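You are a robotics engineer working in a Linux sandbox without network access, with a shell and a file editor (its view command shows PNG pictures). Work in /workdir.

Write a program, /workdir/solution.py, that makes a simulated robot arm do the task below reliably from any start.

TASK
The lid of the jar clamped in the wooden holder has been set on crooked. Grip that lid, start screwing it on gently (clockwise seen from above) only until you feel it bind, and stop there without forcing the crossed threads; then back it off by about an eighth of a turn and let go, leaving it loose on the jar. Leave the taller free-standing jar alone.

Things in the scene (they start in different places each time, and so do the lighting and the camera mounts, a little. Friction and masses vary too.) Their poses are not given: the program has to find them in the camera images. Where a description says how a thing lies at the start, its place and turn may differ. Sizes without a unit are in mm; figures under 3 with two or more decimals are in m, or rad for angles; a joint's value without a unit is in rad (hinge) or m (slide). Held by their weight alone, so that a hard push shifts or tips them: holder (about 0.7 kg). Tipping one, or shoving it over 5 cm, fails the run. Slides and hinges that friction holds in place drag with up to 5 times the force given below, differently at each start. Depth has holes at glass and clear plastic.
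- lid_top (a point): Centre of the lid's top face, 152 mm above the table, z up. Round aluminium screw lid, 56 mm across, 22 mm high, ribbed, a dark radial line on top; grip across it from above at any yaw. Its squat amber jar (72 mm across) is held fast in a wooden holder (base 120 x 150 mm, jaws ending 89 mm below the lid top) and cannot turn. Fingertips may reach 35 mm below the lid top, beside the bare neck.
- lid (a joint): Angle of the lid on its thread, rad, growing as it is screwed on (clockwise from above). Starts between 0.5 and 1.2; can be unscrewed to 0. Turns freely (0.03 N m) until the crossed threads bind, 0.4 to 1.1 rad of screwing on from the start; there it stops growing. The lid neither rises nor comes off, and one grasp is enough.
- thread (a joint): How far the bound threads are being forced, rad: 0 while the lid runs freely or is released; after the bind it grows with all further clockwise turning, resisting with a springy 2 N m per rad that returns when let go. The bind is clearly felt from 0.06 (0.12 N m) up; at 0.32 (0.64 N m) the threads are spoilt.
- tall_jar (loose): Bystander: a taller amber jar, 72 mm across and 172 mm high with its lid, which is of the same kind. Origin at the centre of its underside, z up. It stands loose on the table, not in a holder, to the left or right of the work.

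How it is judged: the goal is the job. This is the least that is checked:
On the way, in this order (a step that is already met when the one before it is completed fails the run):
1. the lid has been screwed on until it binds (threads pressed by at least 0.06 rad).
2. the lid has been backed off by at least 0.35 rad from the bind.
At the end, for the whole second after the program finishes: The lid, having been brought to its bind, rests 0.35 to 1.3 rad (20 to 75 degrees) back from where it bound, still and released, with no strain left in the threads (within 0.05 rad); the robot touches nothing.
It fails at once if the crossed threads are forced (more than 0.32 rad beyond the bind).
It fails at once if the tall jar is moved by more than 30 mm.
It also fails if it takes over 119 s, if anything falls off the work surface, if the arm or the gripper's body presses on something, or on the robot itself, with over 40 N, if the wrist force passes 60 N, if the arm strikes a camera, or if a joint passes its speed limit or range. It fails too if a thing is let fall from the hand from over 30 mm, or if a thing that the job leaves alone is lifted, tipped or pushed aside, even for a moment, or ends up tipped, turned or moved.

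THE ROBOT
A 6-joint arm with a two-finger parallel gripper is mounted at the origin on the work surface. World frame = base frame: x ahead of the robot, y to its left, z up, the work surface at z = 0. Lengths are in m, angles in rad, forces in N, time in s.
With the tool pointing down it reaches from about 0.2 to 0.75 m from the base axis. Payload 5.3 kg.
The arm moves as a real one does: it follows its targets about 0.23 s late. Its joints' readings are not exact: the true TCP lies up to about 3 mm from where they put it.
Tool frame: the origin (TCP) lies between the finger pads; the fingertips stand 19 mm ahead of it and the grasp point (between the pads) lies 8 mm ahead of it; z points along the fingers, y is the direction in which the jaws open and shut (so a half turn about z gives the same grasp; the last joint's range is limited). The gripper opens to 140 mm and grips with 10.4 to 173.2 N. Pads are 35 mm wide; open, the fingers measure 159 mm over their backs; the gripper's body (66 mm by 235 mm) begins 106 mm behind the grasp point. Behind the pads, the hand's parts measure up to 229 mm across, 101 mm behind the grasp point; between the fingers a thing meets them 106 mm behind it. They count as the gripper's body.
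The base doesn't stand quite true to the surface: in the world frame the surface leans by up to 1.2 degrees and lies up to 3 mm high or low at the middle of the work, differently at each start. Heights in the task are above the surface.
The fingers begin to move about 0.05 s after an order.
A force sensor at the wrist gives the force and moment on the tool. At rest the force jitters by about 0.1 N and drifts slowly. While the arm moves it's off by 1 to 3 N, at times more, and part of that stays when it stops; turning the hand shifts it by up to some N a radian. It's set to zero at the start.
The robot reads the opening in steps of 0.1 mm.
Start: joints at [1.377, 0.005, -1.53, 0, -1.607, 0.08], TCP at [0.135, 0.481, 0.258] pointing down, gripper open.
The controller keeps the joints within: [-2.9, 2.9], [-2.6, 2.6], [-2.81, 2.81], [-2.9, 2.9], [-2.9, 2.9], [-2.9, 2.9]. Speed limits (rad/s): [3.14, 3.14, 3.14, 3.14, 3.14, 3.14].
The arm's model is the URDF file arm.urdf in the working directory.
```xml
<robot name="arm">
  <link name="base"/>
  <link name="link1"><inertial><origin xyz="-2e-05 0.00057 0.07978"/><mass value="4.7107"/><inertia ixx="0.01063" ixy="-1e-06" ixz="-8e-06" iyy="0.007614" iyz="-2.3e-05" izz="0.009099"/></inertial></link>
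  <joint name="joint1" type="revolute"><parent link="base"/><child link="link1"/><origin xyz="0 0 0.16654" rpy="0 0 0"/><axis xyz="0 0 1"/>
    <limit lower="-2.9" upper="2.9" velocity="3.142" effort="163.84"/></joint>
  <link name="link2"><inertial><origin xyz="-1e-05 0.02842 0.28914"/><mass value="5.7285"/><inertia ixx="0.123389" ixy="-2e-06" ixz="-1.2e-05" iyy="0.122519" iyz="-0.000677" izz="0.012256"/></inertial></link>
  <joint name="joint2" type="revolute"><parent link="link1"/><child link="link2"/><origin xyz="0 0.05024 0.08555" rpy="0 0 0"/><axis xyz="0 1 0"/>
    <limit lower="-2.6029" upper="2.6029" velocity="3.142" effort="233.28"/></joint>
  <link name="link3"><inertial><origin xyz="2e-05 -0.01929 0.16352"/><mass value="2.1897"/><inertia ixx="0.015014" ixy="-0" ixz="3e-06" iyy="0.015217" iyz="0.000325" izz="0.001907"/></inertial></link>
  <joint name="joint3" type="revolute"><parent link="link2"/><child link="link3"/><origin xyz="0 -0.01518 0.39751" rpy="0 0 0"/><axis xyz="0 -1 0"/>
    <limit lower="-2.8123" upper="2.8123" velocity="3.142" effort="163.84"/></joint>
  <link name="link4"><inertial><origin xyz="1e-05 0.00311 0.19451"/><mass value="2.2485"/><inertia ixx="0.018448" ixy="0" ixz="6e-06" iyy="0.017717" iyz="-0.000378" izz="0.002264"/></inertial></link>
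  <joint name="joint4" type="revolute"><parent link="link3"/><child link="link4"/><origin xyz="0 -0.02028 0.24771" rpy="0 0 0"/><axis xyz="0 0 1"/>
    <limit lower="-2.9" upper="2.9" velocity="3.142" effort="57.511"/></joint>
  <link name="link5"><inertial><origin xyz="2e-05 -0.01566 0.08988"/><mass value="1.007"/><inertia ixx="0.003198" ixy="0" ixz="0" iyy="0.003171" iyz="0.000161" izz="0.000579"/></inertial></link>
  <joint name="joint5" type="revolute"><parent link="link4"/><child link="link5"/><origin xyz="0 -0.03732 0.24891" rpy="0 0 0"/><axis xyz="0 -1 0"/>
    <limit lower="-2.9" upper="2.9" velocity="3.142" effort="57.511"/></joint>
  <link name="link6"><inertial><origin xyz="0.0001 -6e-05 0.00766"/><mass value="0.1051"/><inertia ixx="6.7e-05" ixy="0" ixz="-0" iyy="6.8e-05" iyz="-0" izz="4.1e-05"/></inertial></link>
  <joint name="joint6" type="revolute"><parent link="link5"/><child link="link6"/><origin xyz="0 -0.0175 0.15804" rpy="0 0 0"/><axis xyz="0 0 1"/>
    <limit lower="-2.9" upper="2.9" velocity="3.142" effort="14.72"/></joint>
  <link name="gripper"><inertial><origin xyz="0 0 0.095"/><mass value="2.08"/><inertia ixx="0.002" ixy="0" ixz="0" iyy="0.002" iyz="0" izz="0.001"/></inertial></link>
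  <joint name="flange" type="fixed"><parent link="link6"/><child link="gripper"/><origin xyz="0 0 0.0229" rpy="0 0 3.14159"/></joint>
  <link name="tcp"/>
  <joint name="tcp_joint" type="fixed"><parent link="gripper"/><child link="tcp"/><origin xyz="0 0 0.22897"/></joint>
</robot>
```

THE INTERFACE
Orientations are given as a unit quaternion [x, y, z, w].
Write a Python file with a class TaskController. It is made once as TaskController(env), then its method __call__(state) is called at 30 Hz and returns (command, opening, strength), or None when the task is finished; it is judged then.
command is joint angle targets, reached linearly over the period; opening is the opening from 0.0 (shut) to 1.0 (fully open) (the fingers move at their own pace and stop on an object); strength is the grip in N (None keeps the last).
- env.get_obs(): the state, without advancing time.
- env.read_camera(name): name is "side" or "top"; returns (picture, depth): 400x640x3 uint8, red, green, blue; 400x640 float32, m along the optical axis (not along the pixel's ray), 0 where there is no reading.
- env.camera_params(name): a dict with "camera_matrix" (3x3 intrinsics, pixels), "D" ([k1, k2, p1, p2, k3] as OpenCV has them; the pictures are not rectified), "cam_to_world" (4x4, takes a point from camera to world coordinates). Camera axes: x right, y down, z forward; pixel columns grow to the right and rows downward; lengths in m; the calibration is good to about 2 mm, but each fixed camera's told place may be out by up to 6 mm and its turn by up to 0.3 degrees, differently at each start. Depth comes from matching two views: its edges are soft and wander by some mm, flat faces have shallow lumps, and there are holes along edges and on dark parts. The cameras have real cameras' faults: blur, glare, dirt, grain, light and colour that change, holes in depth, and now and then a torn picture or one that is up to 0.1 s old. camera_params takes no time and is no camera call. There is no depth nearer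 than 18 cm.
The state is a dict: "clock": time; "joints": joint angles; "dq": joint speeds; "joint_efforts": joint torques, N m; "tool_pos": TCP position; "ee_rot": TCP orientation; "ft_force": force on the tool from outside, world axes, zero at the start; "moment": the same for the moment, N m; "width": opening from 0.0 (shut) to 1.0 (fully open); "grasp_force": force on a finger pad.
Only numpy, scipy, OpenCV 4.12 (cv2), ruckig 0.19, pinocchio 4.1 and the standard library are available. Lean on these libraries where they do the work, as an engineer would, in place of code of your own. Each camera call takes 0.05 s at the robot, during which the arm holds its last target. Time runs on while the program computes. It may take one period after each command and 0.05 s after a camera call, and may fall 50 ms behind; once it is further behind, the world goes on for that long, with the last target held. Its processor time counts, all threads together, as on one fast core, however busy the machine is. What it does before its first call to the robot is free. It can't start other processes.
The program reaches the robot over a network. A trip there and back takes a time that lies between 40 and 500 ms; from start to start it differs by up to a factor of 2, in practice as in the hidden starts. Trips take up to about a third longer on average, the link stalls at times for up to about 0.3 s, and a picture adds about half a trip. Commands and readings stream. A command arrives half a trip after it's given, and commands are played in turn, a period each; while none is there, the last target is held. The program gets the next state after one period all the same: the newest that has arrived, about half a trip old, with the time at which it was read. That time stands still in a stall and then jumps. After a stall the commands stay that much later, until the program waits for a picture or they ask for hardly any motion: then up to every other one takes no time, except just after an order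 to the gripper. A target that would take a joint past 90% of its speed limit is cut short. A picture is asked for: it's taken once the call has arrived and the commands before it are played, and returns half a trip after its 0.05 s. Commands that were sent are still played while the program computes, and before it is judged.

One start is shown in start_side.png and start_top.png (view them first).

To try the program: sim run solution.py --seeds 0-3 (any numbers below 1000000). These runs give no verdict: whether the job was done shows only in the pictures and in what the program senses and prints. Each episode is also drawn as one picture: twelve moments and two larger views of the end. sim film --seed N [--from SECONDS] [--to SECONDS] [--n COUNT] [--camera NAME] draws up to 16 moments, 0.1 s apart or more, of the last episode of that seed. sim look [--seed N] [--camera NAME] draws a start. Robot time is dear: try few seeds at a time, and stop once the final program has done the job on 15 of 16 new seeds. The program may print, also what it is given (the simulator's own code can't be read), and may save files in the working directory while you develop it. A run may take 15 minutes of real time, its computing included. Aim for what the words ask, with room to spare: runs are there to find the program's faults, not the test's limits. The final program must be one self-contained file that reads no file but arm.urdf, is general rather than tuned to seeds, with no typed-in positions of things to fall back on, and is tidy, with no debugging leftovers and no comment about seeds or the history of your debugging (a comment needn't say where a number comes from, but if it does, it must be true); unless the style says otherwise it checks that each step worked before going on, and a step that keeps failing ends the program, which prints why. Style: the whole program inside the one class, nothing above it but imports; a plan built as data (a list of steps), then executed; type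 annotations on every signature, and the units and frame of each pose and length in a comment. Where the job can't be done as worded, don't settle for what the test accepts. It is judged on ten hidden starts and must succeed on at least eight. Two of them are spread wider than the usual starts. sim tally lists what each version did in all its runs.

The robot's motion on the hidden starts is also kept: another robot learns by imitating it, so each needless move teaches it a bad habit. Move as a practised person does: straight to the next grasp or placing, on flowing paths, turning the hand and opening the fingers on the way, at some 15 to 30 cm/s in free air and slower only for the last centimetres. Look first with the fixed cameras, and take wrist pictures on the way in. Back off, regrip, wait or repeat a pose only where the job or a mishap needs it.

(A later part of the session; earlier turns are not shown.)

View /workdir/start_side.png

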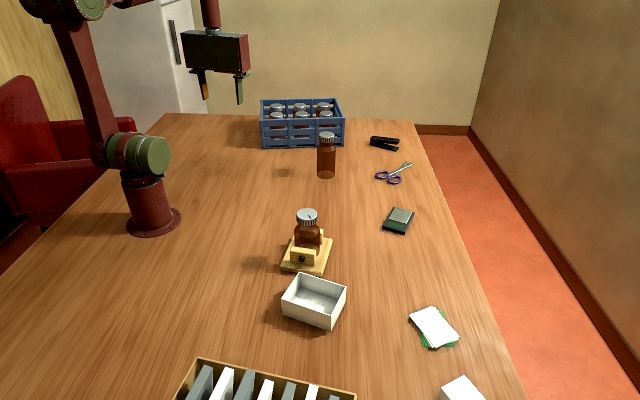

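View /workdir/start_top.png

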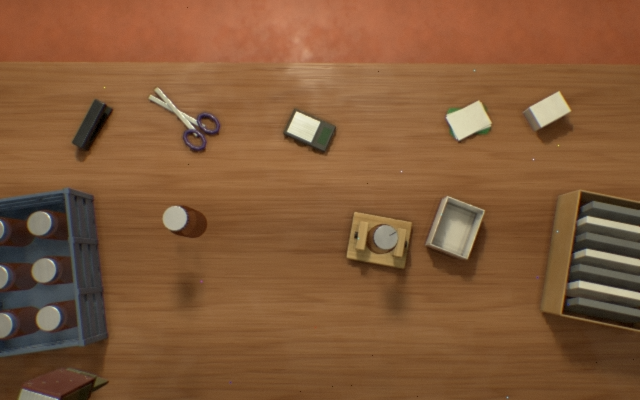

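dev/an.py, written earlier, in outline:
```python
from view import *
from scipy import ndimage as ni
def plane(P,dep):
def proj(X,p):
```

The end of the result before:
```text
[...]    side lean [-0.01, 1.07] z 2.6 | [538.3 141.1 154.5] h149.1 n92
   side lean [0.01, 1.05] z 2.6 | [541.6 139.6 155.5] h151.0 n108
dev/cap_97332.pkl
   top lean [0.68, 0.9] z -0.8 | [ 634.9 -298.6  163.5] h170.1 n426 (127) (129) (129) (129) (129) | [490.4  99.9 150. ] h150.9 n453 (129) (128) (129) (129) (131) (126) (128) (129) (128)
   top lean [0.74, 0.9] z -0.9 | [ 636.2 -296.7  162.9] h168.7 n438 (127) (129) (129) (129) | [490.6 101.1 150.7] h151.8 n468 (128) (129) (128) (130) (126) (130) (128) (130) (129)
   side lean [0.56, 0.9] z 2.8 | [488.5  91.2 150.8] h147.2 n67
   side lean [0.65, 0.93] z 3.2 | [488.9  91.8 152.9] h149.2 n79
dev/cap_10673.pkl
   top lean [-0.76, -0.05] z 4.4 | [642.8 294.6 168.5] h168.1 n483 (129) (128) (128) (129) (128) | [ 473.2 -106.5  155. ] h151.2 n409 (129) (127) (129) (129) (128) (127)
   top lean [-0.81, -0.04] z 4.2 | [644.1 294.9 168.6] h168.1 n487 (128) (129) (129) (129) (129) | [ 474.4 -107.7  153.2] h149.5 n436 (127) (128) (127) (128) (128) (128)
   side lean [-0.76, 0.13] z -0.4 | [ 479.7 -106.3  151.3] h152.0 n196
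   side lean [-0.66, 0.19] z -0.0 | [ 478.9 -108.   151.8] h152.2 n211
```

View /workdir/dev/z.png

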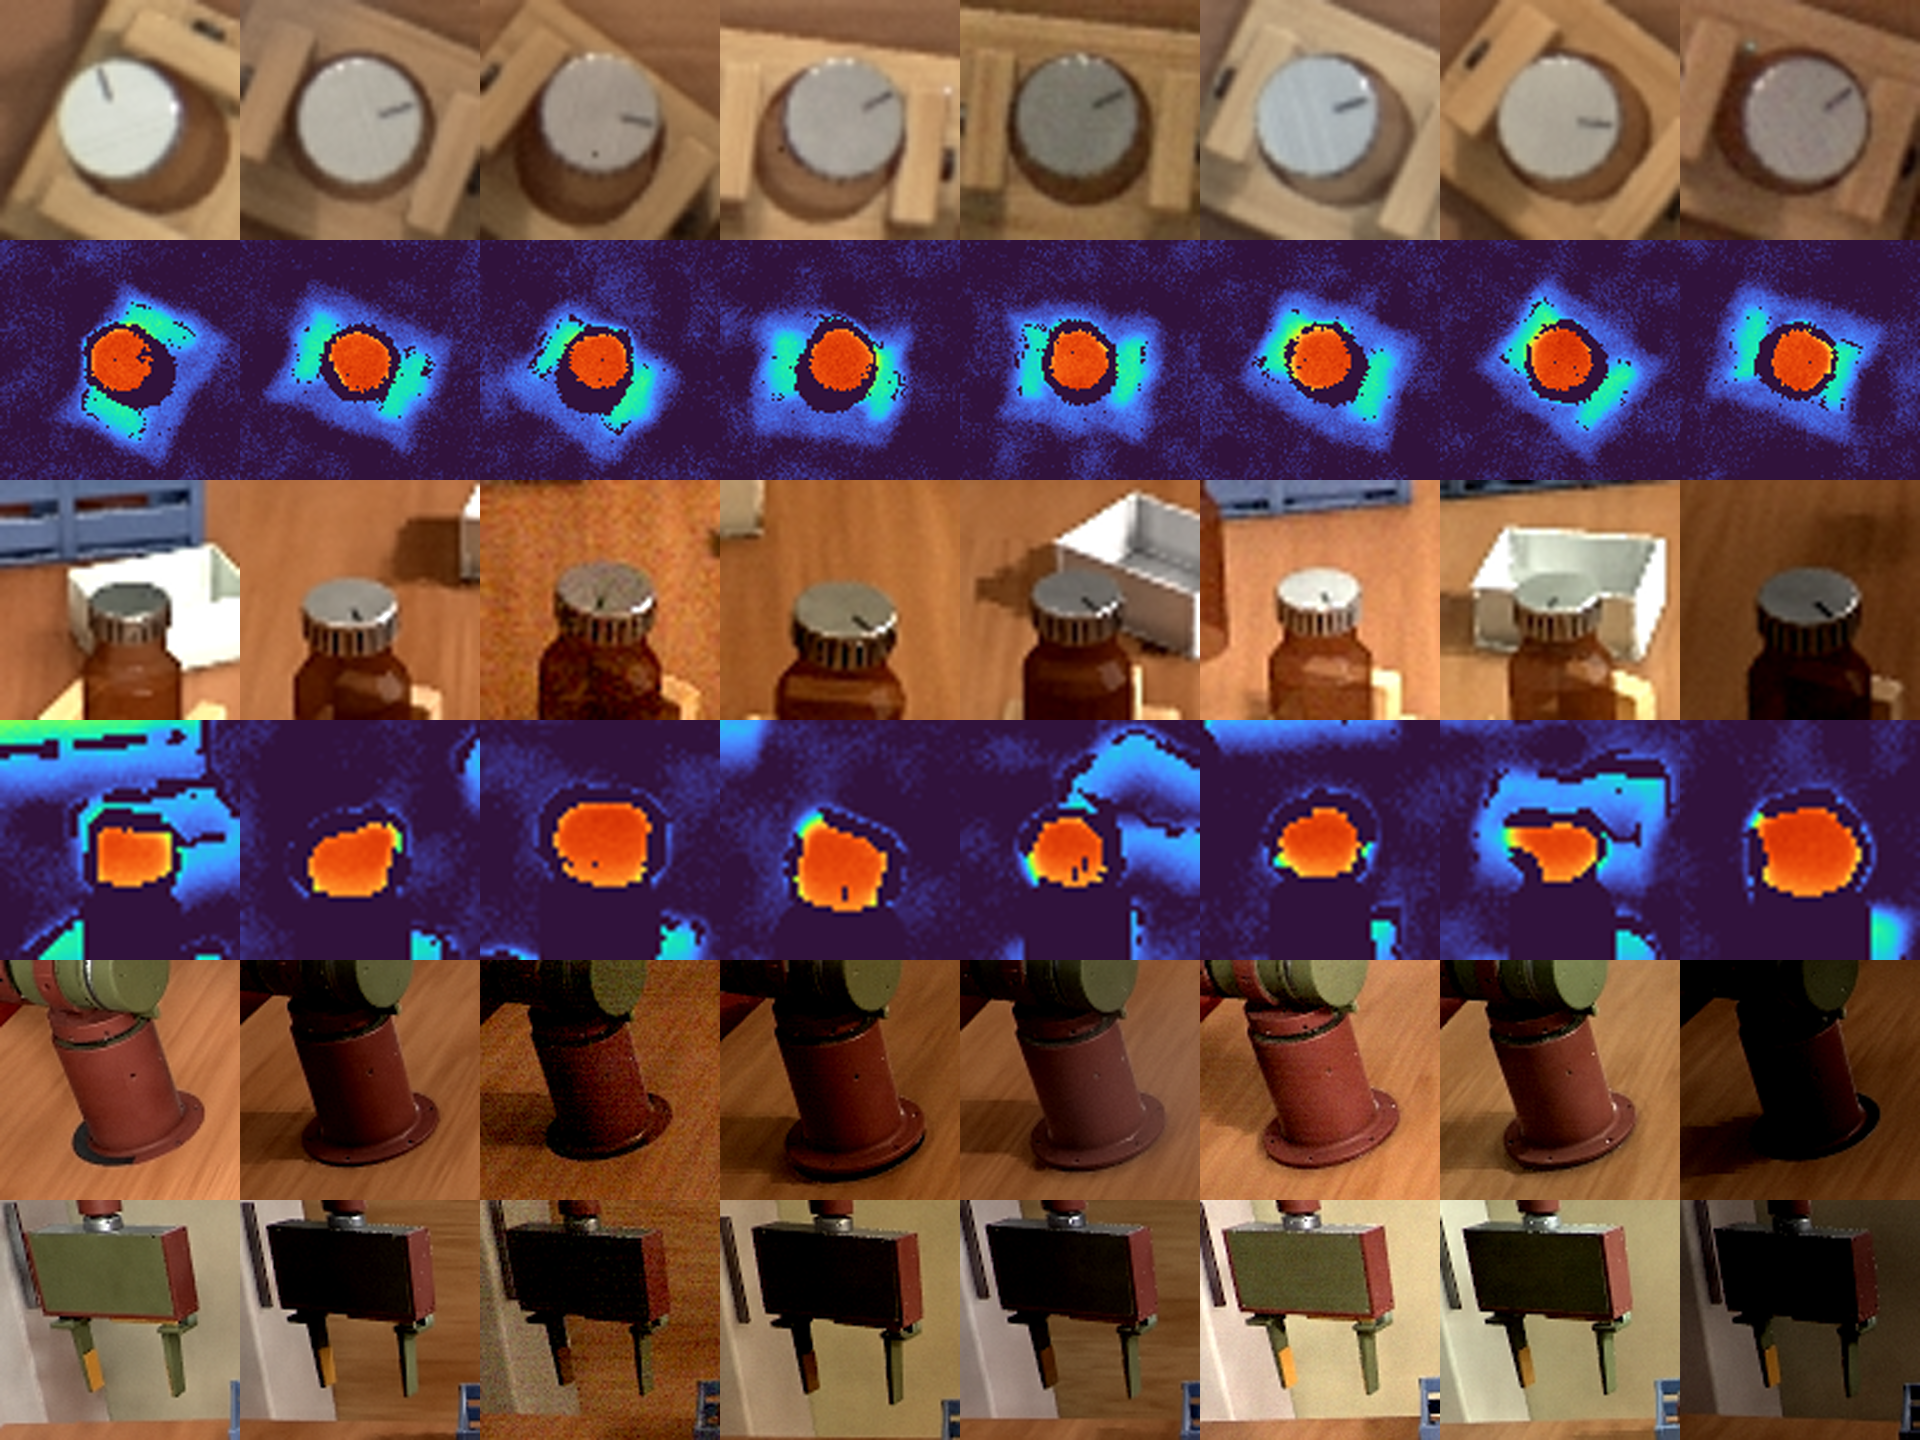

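```bash
cd /workdir; cat > solution.py <<'E'
from collections import deque
from typing import Any, Callable, Iterator, Optional

import cv2
import numpy as np
import pinocchio as pin
import ruckig
from scipy import ndimage, optimize
from scipy.interpolate import BSpline
from scipy.spatial.transform import Rotation, Slerp


class TaskController:
    """Screws a cross-threaded lid on until it binds, backs it off and lets go."""

    Command = tuple[np.ndarray, float, float]
    Step = tuple[str, Callable[..., Iterator[None]], dict[str, Any]]

    PERIOD = 1 / 30
    LID_HEIGHT = 0.152
    LID_RADIUS = 0.028
    FULL_OPENING = 0.140
    CLEAR_OPENING = 0.092
    GRASP_DEPTH = 0.005
    LIGHT_GRIP = 10.4
    FIRM_GRIP = 40.0

    def __init__(self, env: Any) -> None:
        self.model = pin.buildModelFromUrdf("arm.urdf")
        self.data = self.model.createData()
        self.tcp = self.model.getFrameId("tcp")
        self.env = env
        self.state = env.get_obs()
        self.history = deque([self.state], maxlen=30)
        self.joints = np.array(self.state["joints"])
        pin.framesForwardKinematics(self.model, self.data, self.joints)
        self.position = self.data.oMf[self.tcp].translation.copy()
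        self.rotation = Rotation.from_matrix(self.data.oMf[self.tcp].rotation)
        self.turn = 0.0
        self.opening = self.FULL_OPENING
        self.strength = self.LIGHT_GRIP
        self.ticks = self._execute()

    def __call__(self, state):
        if state["clock"] > self.state["clock"]:
            self.history.append(state)
        self.state = state
        return next(self.ticks, None)

    def _plan(self, lid, up):
        return [
            ("reach", self._reach, {"lid": lid, "up": up}),
            ("grip", self._grip, {}),
            ("screw", self._screw, {}),
            ("back", self._back, {}),
            ("release", self._release, {}),
            ("withdraw", self._withdraw, {"up": up}),
        ]

    def _execute(self):
        self.step = "look"
        try:
            for self.step, action, arguments in self._plan(*self._look()):
                for _ in action(**arguments):
                    yield self._solve_joints(), self.opening / self.FULL_OPENING, self.strength
        except RuntimeError as reason:
            print(f"Stopped at step '{self.step}': {reason}")

    def _survey(self, name):
        picture, depth = self.env.read_camera(name)
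        camera = self.env.camera_params(name)
        rows, cols = np.indices(depth.shape, dtype=np.float32)
        rays = cv2.undistortPoints(np.dstack([cols, rows]).reshape(-1, 1, 2), camera["camera_matrix"], camera["D"]).reshape(*depth.shape, 2)
        pose = np.asarray(camera["cam_to_world"])
        points = np.dstack([rays * depth[..., None], depth]) @ pose[:3, :3].T + pose[:3, 3]
        points[depth <= 0] = np.nan
        sample = points[::4, ::4].reshape(-1, 3)
        sample = sample[(np.abs(sample[:, 2]) < 0.03) & (np.hypot(sample[:, 0], sample[:, 1]) < 0.8)]
        design = np.column_stack([sample[:, :2], np.ones(len(sample))])
        plane = np.zeros(3)
        for tolerance in (0.03, 0.012, 0.006, 0.006):
            near = np.abs(design @ plane - sample[:, 2]) < tolerance
            plane = np.linalg.lstsq(design[near], sample[near, 2], rcond=None)[0]
        return {"picture": picture, "camera": camera, "points": points, "plane": plane,
                "height": points[..., 2] - points[..., :2] @ plane[:2] - plane[2]}

    def _find_lid(self, view):
        points, height = view["points"], view["height"]
        level = np.abs(height - self.LID_HEIGHT) < 0.012
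        labels, count = ndimage.label(ndimage.binary_opening(ndimage.binary_closing(level), iterations=2))
        low = points[(height > 0.010) & (height < 0.075)]
        found = []
        for index in range(1, count + 1):
            blob = (labels == index) & level
            centre = points[blob].mean(axis=0)
            if blob.sum() > 200:
                found.append((abs(np.median(height[blob]) - self.LID_HEIGHT), centre))
        return min(found, key=lambda f: f[0])[1]

    def _fit_rim(self, view, guess):
        camera = view["camera"]
        to_camera = np.linalg.inv(camera["cam_to_world"])
        colour = cv2.GaussianBlur(view["picture"].astype(np.float32), (0, 0), 0.7)
        blue = colour[..., 2]
        angles = np.linspace(0, 2 * np.pi, 48, endpoint=False)
        ring = np.column_stack([np.cos(angles), np.sin(angles), np.zeros_like(angles)])
        steps = np.arange(-0.012, 0.0121, 0.001)
        centres = guess + np.array([(x, y, 0) for x in steps for y in steps])
        def brightness(radius):
            rim = (centres[:, None] + radius * ring).reshape(-1, 3) @ to_camera[:3, :3].T + to_camera[:3, 3]
            pixels = cv2.projectPoints(rim, np.zeros(3), np.zeros(3), camera["camera_matrix"], camera["D"])[0][:, 0]
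            return ndimage.map_coordinates(blue, pixels.T[::-1], order=1).reshape(len(centres), -1)
        contrast = (brightness(self.LID_RADIUS - 0.002) - brightness(self.LID_RADIUS + 0.002)).mean(axis=1)
        return centres[np.argmax(contrast)]

    def _look(self):
        top, side = self._survey("top"), self._survey("side")
        self.views = top, side
        g = self._find_lid(top)
        lid = self._fit_rim(top, g)
        near = (np.linalg.norm(side["points"][..., :2] - lid[:2], axis=-1) < 0.05) & (np.abs(side["height"] - 0.145) < 0.015)
        across = np.cross(lid - side["camera"]["cam_to_world"][:3, 3], [0, 0, 1])
        across /= np.linalg.norm(across)
        d = (side["points"][near].mean(axis=0) - lid) @ across
        print("depth", g.round(4), "rim", lid.round(4), "side", round(d, 4))
        lid = lid + 0.4 * d * across
        plane = (top["plane"] + side["plane"]) / 2
        lid[2] = plane @ [lid[0], lid[1], 1] + self.LID_HEIGHT
        up = np.array([-plane[0], -plane[1], 1])
        self.lid = lid
        return lid, up / np.linalg.norm(up)

    def _solve_joints(self):
        goal = pin.SE3((self.rotation * Rotation.from_rotvec([0, 0, self.turn])).as_matrix(), self.position)
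        joints = self.joints.copy()
        for _ in range(20):
            pin.framesForwardKinematics(self.model, self.data, joints)
            error = pin.log6(self.data.oMf[self.tcp].actInv(goal)).vector
            if np.linalg.norm(error) < 1e-6:
                self.joints = joints
                return joints
            jacobian = pin.computeFrameJacobian(self.model, self.data, joints, self.tcp)
            joints = joints + np.linalg.lstsq(jacobian, error, rcond=1e-3)[0]
        raise RuntimeError("the pose is out of the arm's reach")

    def _profile(self, distance, speed, acceleration):
        request, trajectory = ruckig.InputParameter(1), ruckig.Trajectory(1)
        request.target_position = [distance]
        request.max_velocity, request.max_acceleration, request.max_jerk = [speed], [acceleration], [4 * acceleration]
        ruckig.Ruckig(1).calculate(request, trajectory)
        times = np.arange(self.PERIOD, trajectory.duration + self.PERIOD, self.PERIOD)
        return np.array([trajectory.at_time(t)[0][0] for t in times])

    def _mean(self, key, count):
        return np.mean([state[key] for state in list(self.history)[-count:]], axis=0)

    def _turned(self):
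        return (self.rotation.inv() * Rotation.from_quat(self.state["ee_rot"])).as_rotvec()[2]

    def _reach(self, lid, up):
        start = self.position
        grasp = lid - self.GRASP_DEPTH * up
        above = lid + 0.105 * up
        toward = (above - start) / np.linalg.norm(above - start)
        corners = [start, above - 0.12 * toward, above, lid + 0.04 * up, grasp]
        curve = BSpline([0, 0, 0, 0, 0.5, 1, 1, 1, 1], corners, 3)
        u = np.linspace(0, 1, 400)
        length = np.r_[0, np.cumsum(np.linalg.norm(np.diff(curve(u), axis=0), axis=1))]
        tilt = Rotation.align_vectors([-up], [self.rotation.apply([0, 0, 1])])[0]
        attitude = Slerp([0, 1], Rotation.concatenate([self.rotation, tilt * self.rotation]))
        for s in self._profile(length[-1], 0.27, 0.35):
            share = min(s / (length[-1] - 0.06), 1.0)
            self.position = curve(np.interp(s, length, u))
            self.rotation = attitude(share)
            self.opening = np.interp(share, [0, 1], [self.FULL_OPENING, self.CLEAR_OPENING])
            yield
        while np.linalg.norm(self.state["tool_pos"] - grasp) > 0.002:
            yield
        for _ in range(15): yield

    def _grip(self):
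        while self.opening > 0.045:
            self.opening -= 0.02 * self.PERIOD
            yield
        for _ in range(20): yield
        self.strength = self.FIRM_GRIP
        self.opening = 0
        for _ in range(30): yield

    def _screw(self):
        zero = self._mean("moment", 8)[2]
        free = []
        while self.turn < 1.4:
            self.turn += 0.12 * self.PERIOD
            torque = self._mean("moment", 3)[2] - zero
            if 0.1 < self._turned() < 0.3: free.append(torque)
            if self._turned() > 0.3 and torque - np.median(free) > 0.10:
                break
            yield
        self.bind = self._turned() - 0.05
        for _ in range(45): yield

    def _back(self):
        start = self.turn
        for s in self._profile(start - self.bind + np.pi / 4, 0.9, 2.0):
            self.turn = start - s
            yield
        for _ in range(30): yield

    def _release(self):
        self.opening = self.CLEAR_OPENING
        for _ in range(40): yield

    def _withdraw(self, up):
        start = self.position
        for s in self._profile(0.08, 0.2, 0.5):
            self.position = start + s * up
            yield
E
cat > dev/wrap.txt <<'E'


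import pickle as _pk
_Base = TaskController
class TaskController(_Base):
    def __init__(s, env):
        class Spy:
            pics=[]
            def get_obs(_): return env.get_obs()
            def camera_params(_, n): return env.camera_params(n)
            def read_camera(p, n):
                r=env.read_camera(n); p.pics.append((n,r)); return r
        s._spy=Spy(); s._log=[]; s._tail=None
        super().__init__(s._spy); s._q0=np.array(s.state['joints'])
    def _after(s):
        s._tend=s.state['clock']
        q=s.joints.copy()
        for i in range(60):
            a=(1-np.cos(np.pi*(i+1)/60))/2
            qq=q.copy(); qq[0]+=a*(s._q0[0]-q[0]); qq[1:]+=a*(s._q0[1:]-q[1:])
            yield qq,s.opening/.14,None
        for i in range(10): yield qq,s.opening/.14,None
        s._spy.read_camera('top')
        p=s._spy.camera_params('top')
        k='%05d'%(int(abs(p['cam_to_world'][0,3])*1e9)%100000)
        _pk.dump(dict(log=s._log,pics=s._spy.pics,top_p=p,side_p=s._spy.camera_params('side'),bind=getattr(s,'bind',None),rot=s.rotation.as_quat(),tend=s._tend),open(f'/workdir/dev/log_{k}.pkl','wb'))
        print('LOG',k)
    def __call__(s, st):
        if s._tail is None:
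            r=super().__call__(st)
            s._log.append(dict(st,step=s.step,c_pos=np.array(s.position),c_turn=s.turn,c_open=s.opening))
            if r is not None: return r
            s._tail=s._after()
        return next(s._tail,None)
E
cat > dev/run.sh <<'E'
cd /workdir; cat solution.py dev/wrap.txt > dev/logged.py; sim run dev/logged.py --seeds $1 | tee dev/out.txt
awk '/^seed/{s=$2;sub(":","",s)} /LOG/{system("mv dev/log_"$2".pkl dev/s"s".pkl")}' dev/out.txt
E
cat > dev/plot.py <<'E'
import sys,pickle,numpy as np,cv2
from scipy.spatial.transform import Rotation as R
def panel(t,ys,title,marks,W=640,H=220):
    im=np.full((H,W,3),255,np.uint8);ys=np.array(ys);lo,hi=ys.min(),ys.max();hi+=1e-9
    X=lambda x:(45+(x-t.min())/(t.max()-t.min())*(W-50));Y=lambda y:(H-15-(y-lo)/(hi-lo)*(H-35))
    for v in np.linspace(lo,hi,5):
        cv2.line(im,(45,int(Y(v))),(W,int(Y(v))),(225,)*3);cv2.putText(im,'%.3g'%v,(0,int(Y(v))),0,.35,(0,0,0))
    for m in marks:
        cv2.line(im,(int(X(m)),0),(int(X(m)),H),(180,)*3);cv2.putText(im,'%.1f'%m,(int(X(m)),H-2),0,.35,(0,0,0))
    for y,c in zip(ys,[(0,0,220),(0,150,0),(220,0,0),(0,0,0)]):
        cv2.polylines(im,[np.c_[X(t),Y(y)].astype(np.int32)],False,c,1,cv2.LINE_AA)
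    cv2.putText(im,title,(50,12),0,.45,(0,0,0));return im
cols=[]
for s in sys.argv[1:]:
    d=pickle.load(open(f'dev/s{s}.pkl','rb'));L=d['log'][1:];g=lambda k:np.array([l[k] for l in L])
    t=g('clock');st=g('step');marks=t[1:][st[1:]!=st[:-1]]
    turn=(R.from_quat(d['rot']).inv()*R.from_quat(g('ee_rot'))).as_rotvec()[:,2]
    k=st!=st[0];p0=g('c_pos')[k][0]
    cols.append(np.vstack([panel(t,g('ft_force').T,f'{s} force',marks),panel(t,g('moment').T[:2],'Mxy',marks),panel(t,g('moment').T[2:],'Mz',marks),
      panel(t,[g('c_turn'),turn],'turn',marks),panel(t,[np.clip(g('c_open')*1e3,30,100),np.clip(g('width')*140,30,100),g('grasp_force')],'open/grip',marks),
      panel(t,np.clip((g('tool_pos')-p0).T*1e3,-10,10),'pos',marks)]))
cv2.imwrite('dev/p.png',np.hstack(cols))
E
bash dev/run.sh 0-2; python3 dev/plot.py 0 1 2
```

View /workdir/dev/p.png

```text
seed 0: ran (33.83 s, 0.07 s of it while the program computed)
  peaks (forces smoothed over 0.04 s; joint_speed as a share of its limit): {'wrist_N': 2.28, 'joint_speed': 0.32}
  printed:
    depth [ 0.4893 -0.0051  0.1554] rim [ 0.4913 -0.0051  0.1554] side -0.0031
    LOG 13306
seed 1: ran (32.82 s, 0.06 s of it while the program computed)
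  peaks (forces smoothed over 0.04 s; joint_speed as a share of its limit): {'wrist_N': 2.07, 'joint_speed': 0.28}
  printed:
    depth [0.5558 0.2128 0.1441] rim [0.5568 0.2148 0.1441] side 0.0047
    LOG 18763
seed 2: ran (33.32 s, 0.07 s of it while the program computed)
  peaks (forces smoothed over 0.04 s; joint_speed as a share of its limit): {'wrist_N': 2.09, 'joint_speed': 0.29}
  printed:
    depth [0.5375 0.0517 0.1511] rim [0.5395 0.0527 0.1511] side -0.0057
    LOG 78425
seed 0 drawn, picture: /workdir/pics/film_11_0.png
seed 1 drawn, picture: /workdir/pics/film_11_1.png
seed 2 drawn, picture: /workdir/pics/film_11_2.png
3 run
```

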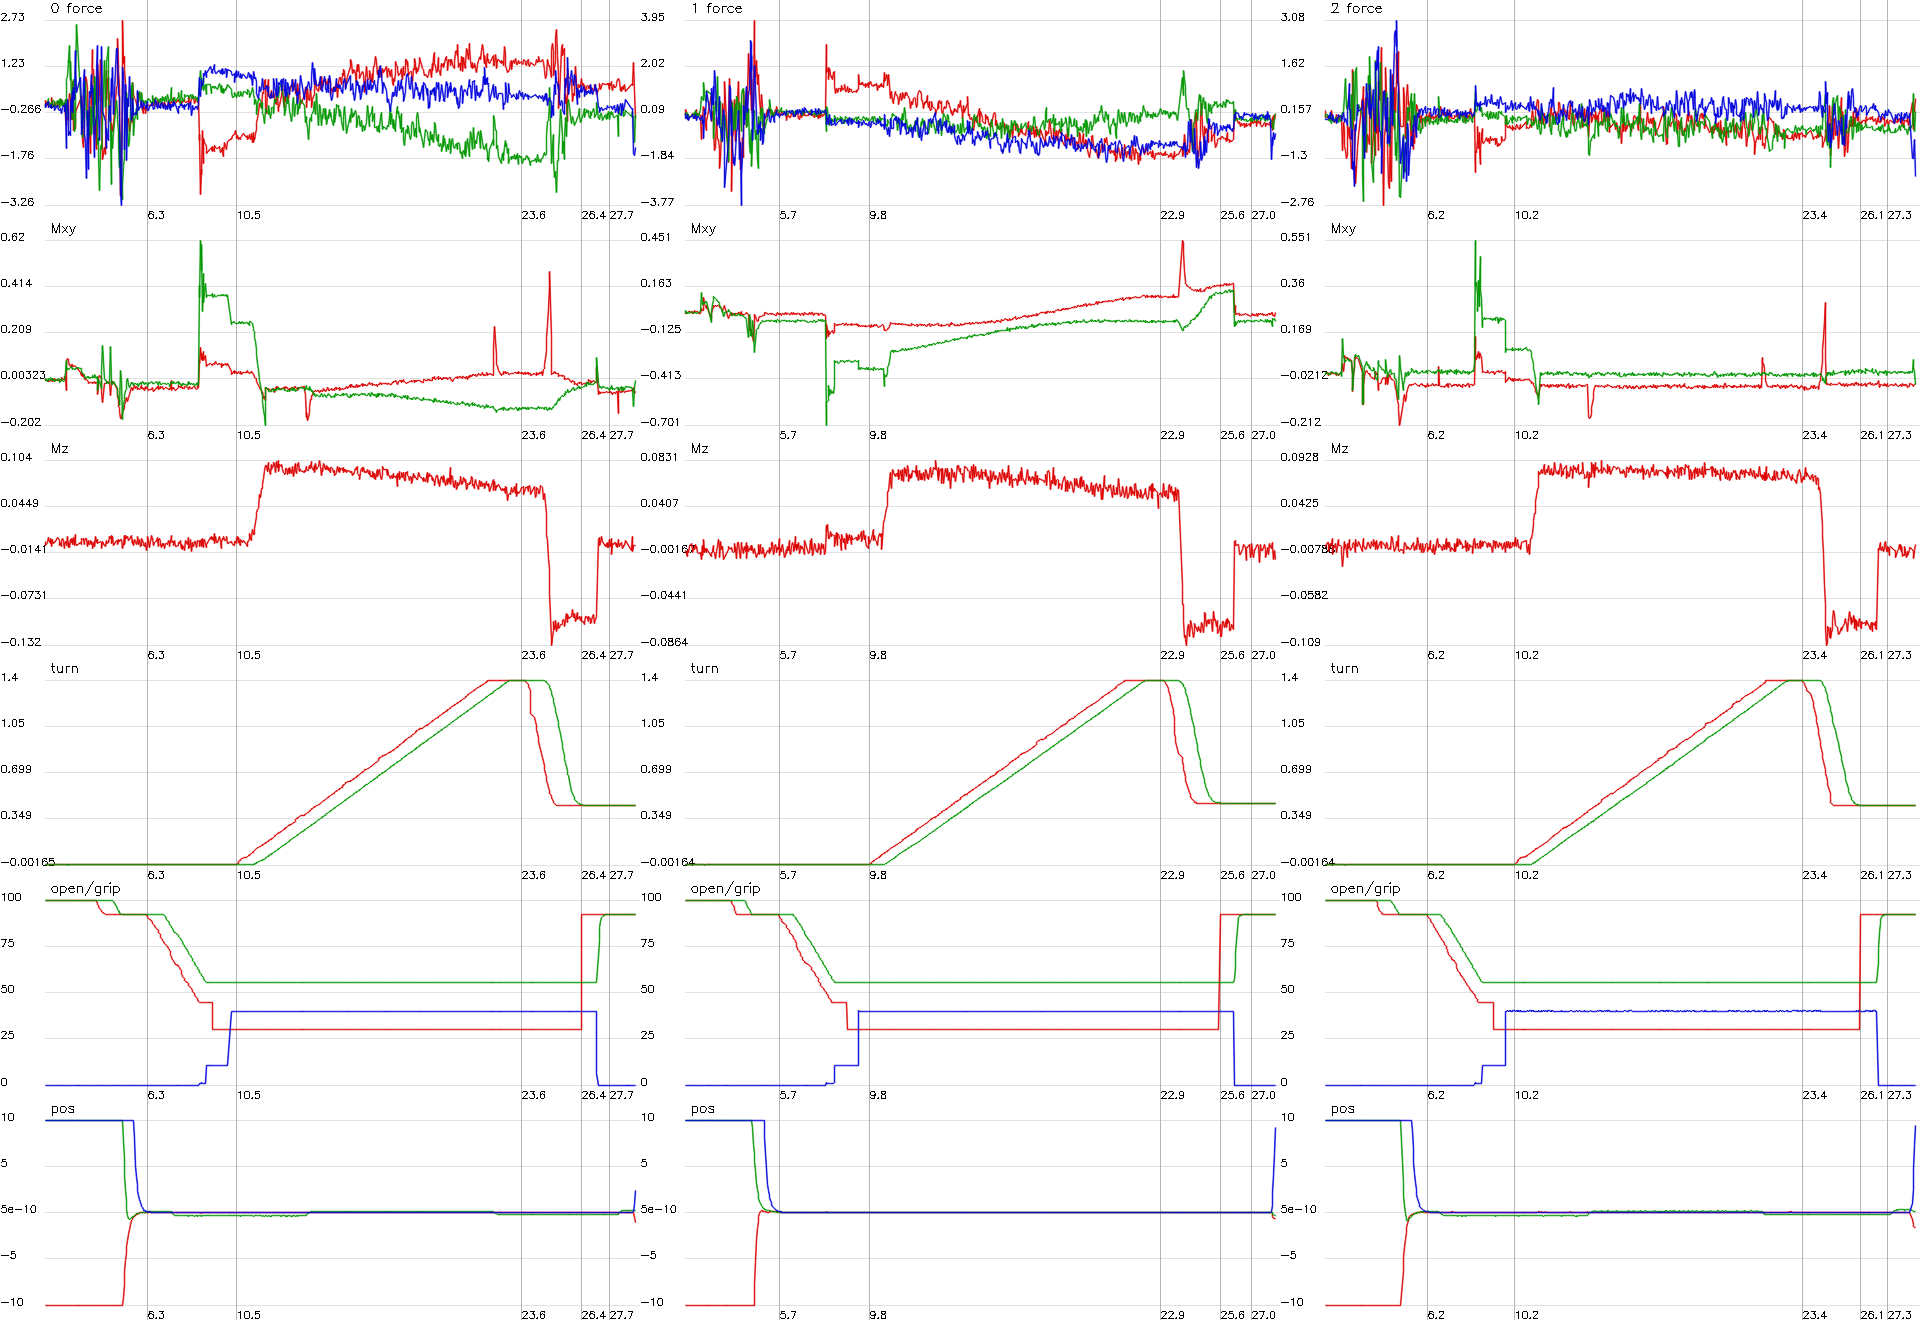

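```bash
cd /workdir; cat > dev/ba.py <<'E'
import sys;sys.path.insert(0,'dev')
from an import *
cols=[]
for s in sys.argv[1:]:
    d=pickle.load(open(f'dev/s{s}.pkl','rb'));L=d['log']
    p0=[l['c_pos'] for l in L if l['step']!=L[0]['step']][0];a=proj(p0,d['top_p'])[0]
    t=[r[0] for n,r in d['pics'] if n=='top']
    cols.append(np.vstack([crop(i[...,::-1].copy(),a,50,400) for i in (t[0],t[-1])]))
cv2.imwrite('dev/ba.png',np.hstack(cols))
E
python3 dev/ba.py 0 1 2
```

View /workdir/dev/ba.png

View /workdir/pics/film_11_0.png

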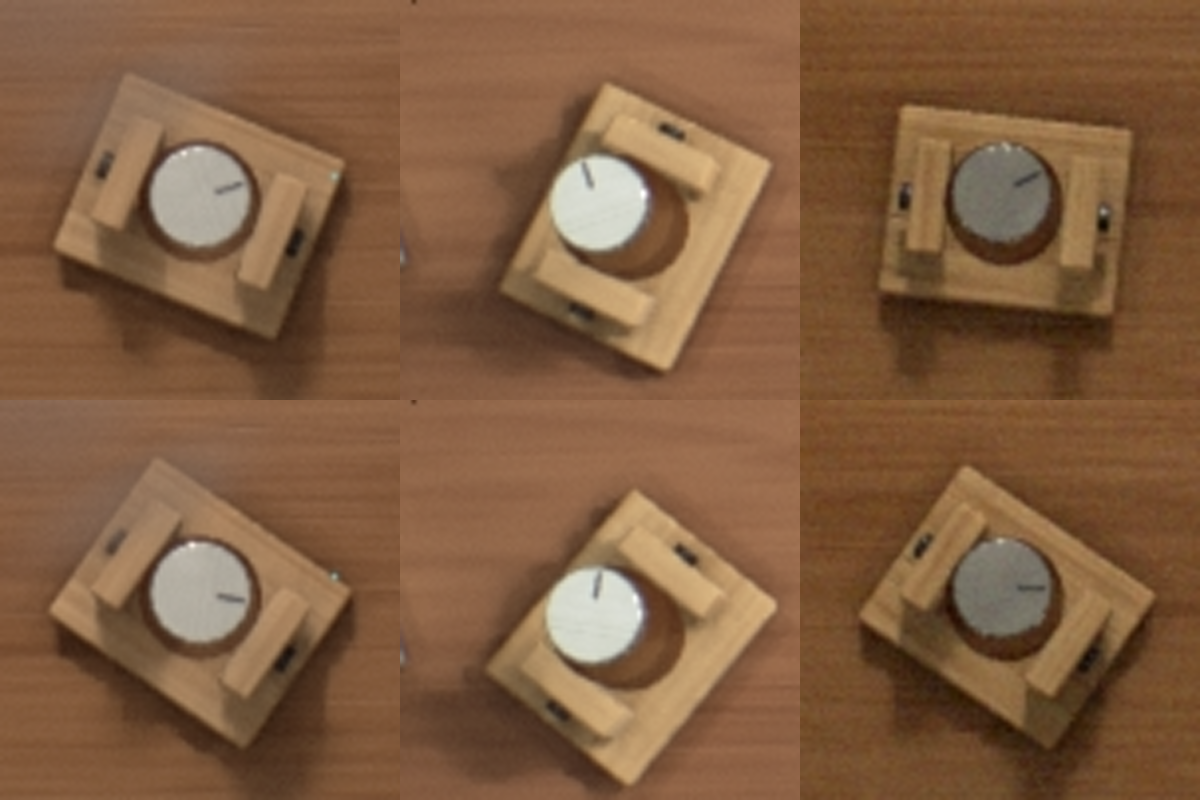

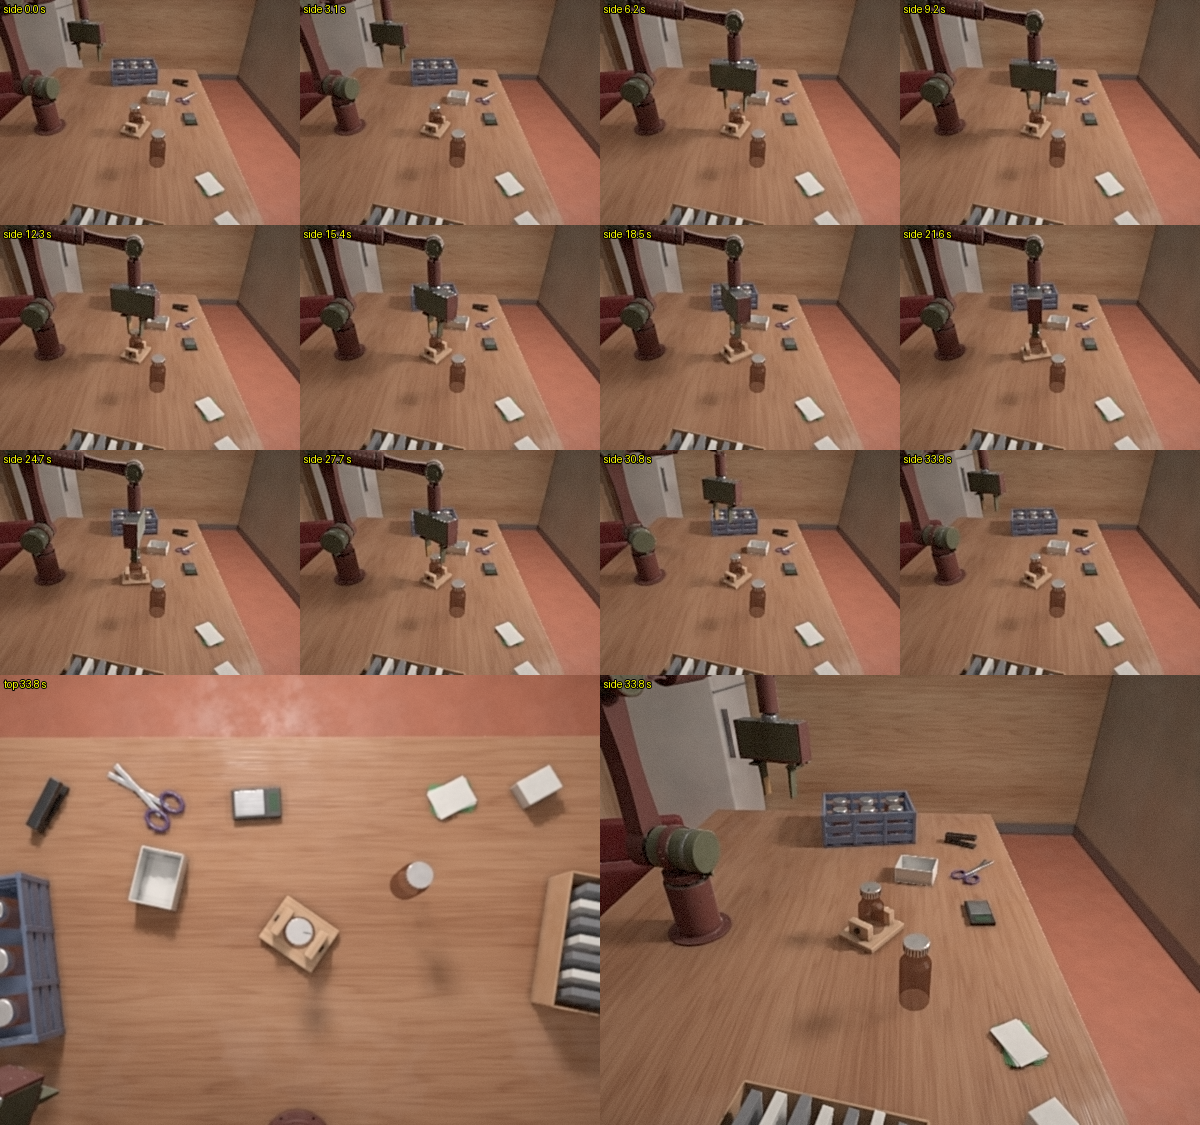

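```bash
cd /workdir; python3 - <<'E'
s=open('solution.py').read()
s=s.replace('''            ("screw", self._screw''','''            ("press", self._press, {}),
            ("screw", self._screw''')
s=s.replace("FIRM_GRIP = 40.0","FIRM_GRIP = 70.0")
s=s.replace('''    def _screw(self):''','''    def _press(self):
        f0=self._mean("ft_force", 8)[2]
        for i in range(300):
            if self._mean("ft_force", 2)[2]-f0>15: break
            self.position = self.position + self.rotation.apply([0,0,0.0003*self.PERIOD])
            yield
        for _ in range(60): yield

    def _screw(self):''')
open('solution.py','w').write(s)
E
sed -i 's/,-10,10)/,-3,3)/' dev/plot.py
bash dev/run.sh 0-1; python3 dev/plot.py 0 1; python3 dev/ba.py 0 1
```

View /workdir/dev/p.png

View /workdir/dev/ba.png

```text
seed 0: ran (37.66 s, 0.07 s of it while the program computed)
  peaks (forces smoothed over 0.04 s; joint_speed as a share of its limit): {'wrist_N': 21.12, 'joint_speed': 0.32}
  printed:
    depth [ 0.4893 -0.0051  0.1554] rim [ 0.4913 -0.0051  0.1554] side -0.0031
    LOG 13306
seed 1: ran (37.39 s, 0.06 s of it while the program computed)
  peaks (forces smoothed over 0.04 s; joint_speed as a share of its limit): {'wrist_N': 21.95, 'joint_speed': 0.28}
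  printed:
    depth [0.5558 0.2128 0.1441] rim [0.5568 0.2148 0.1441] side 0.0047
    LOG 18763
seed 0 drawn, picture: /workdir/pics/film_13_0.png
seed 1 drawn, picture: /workdir/pics/film_13_1.png
2 run
```

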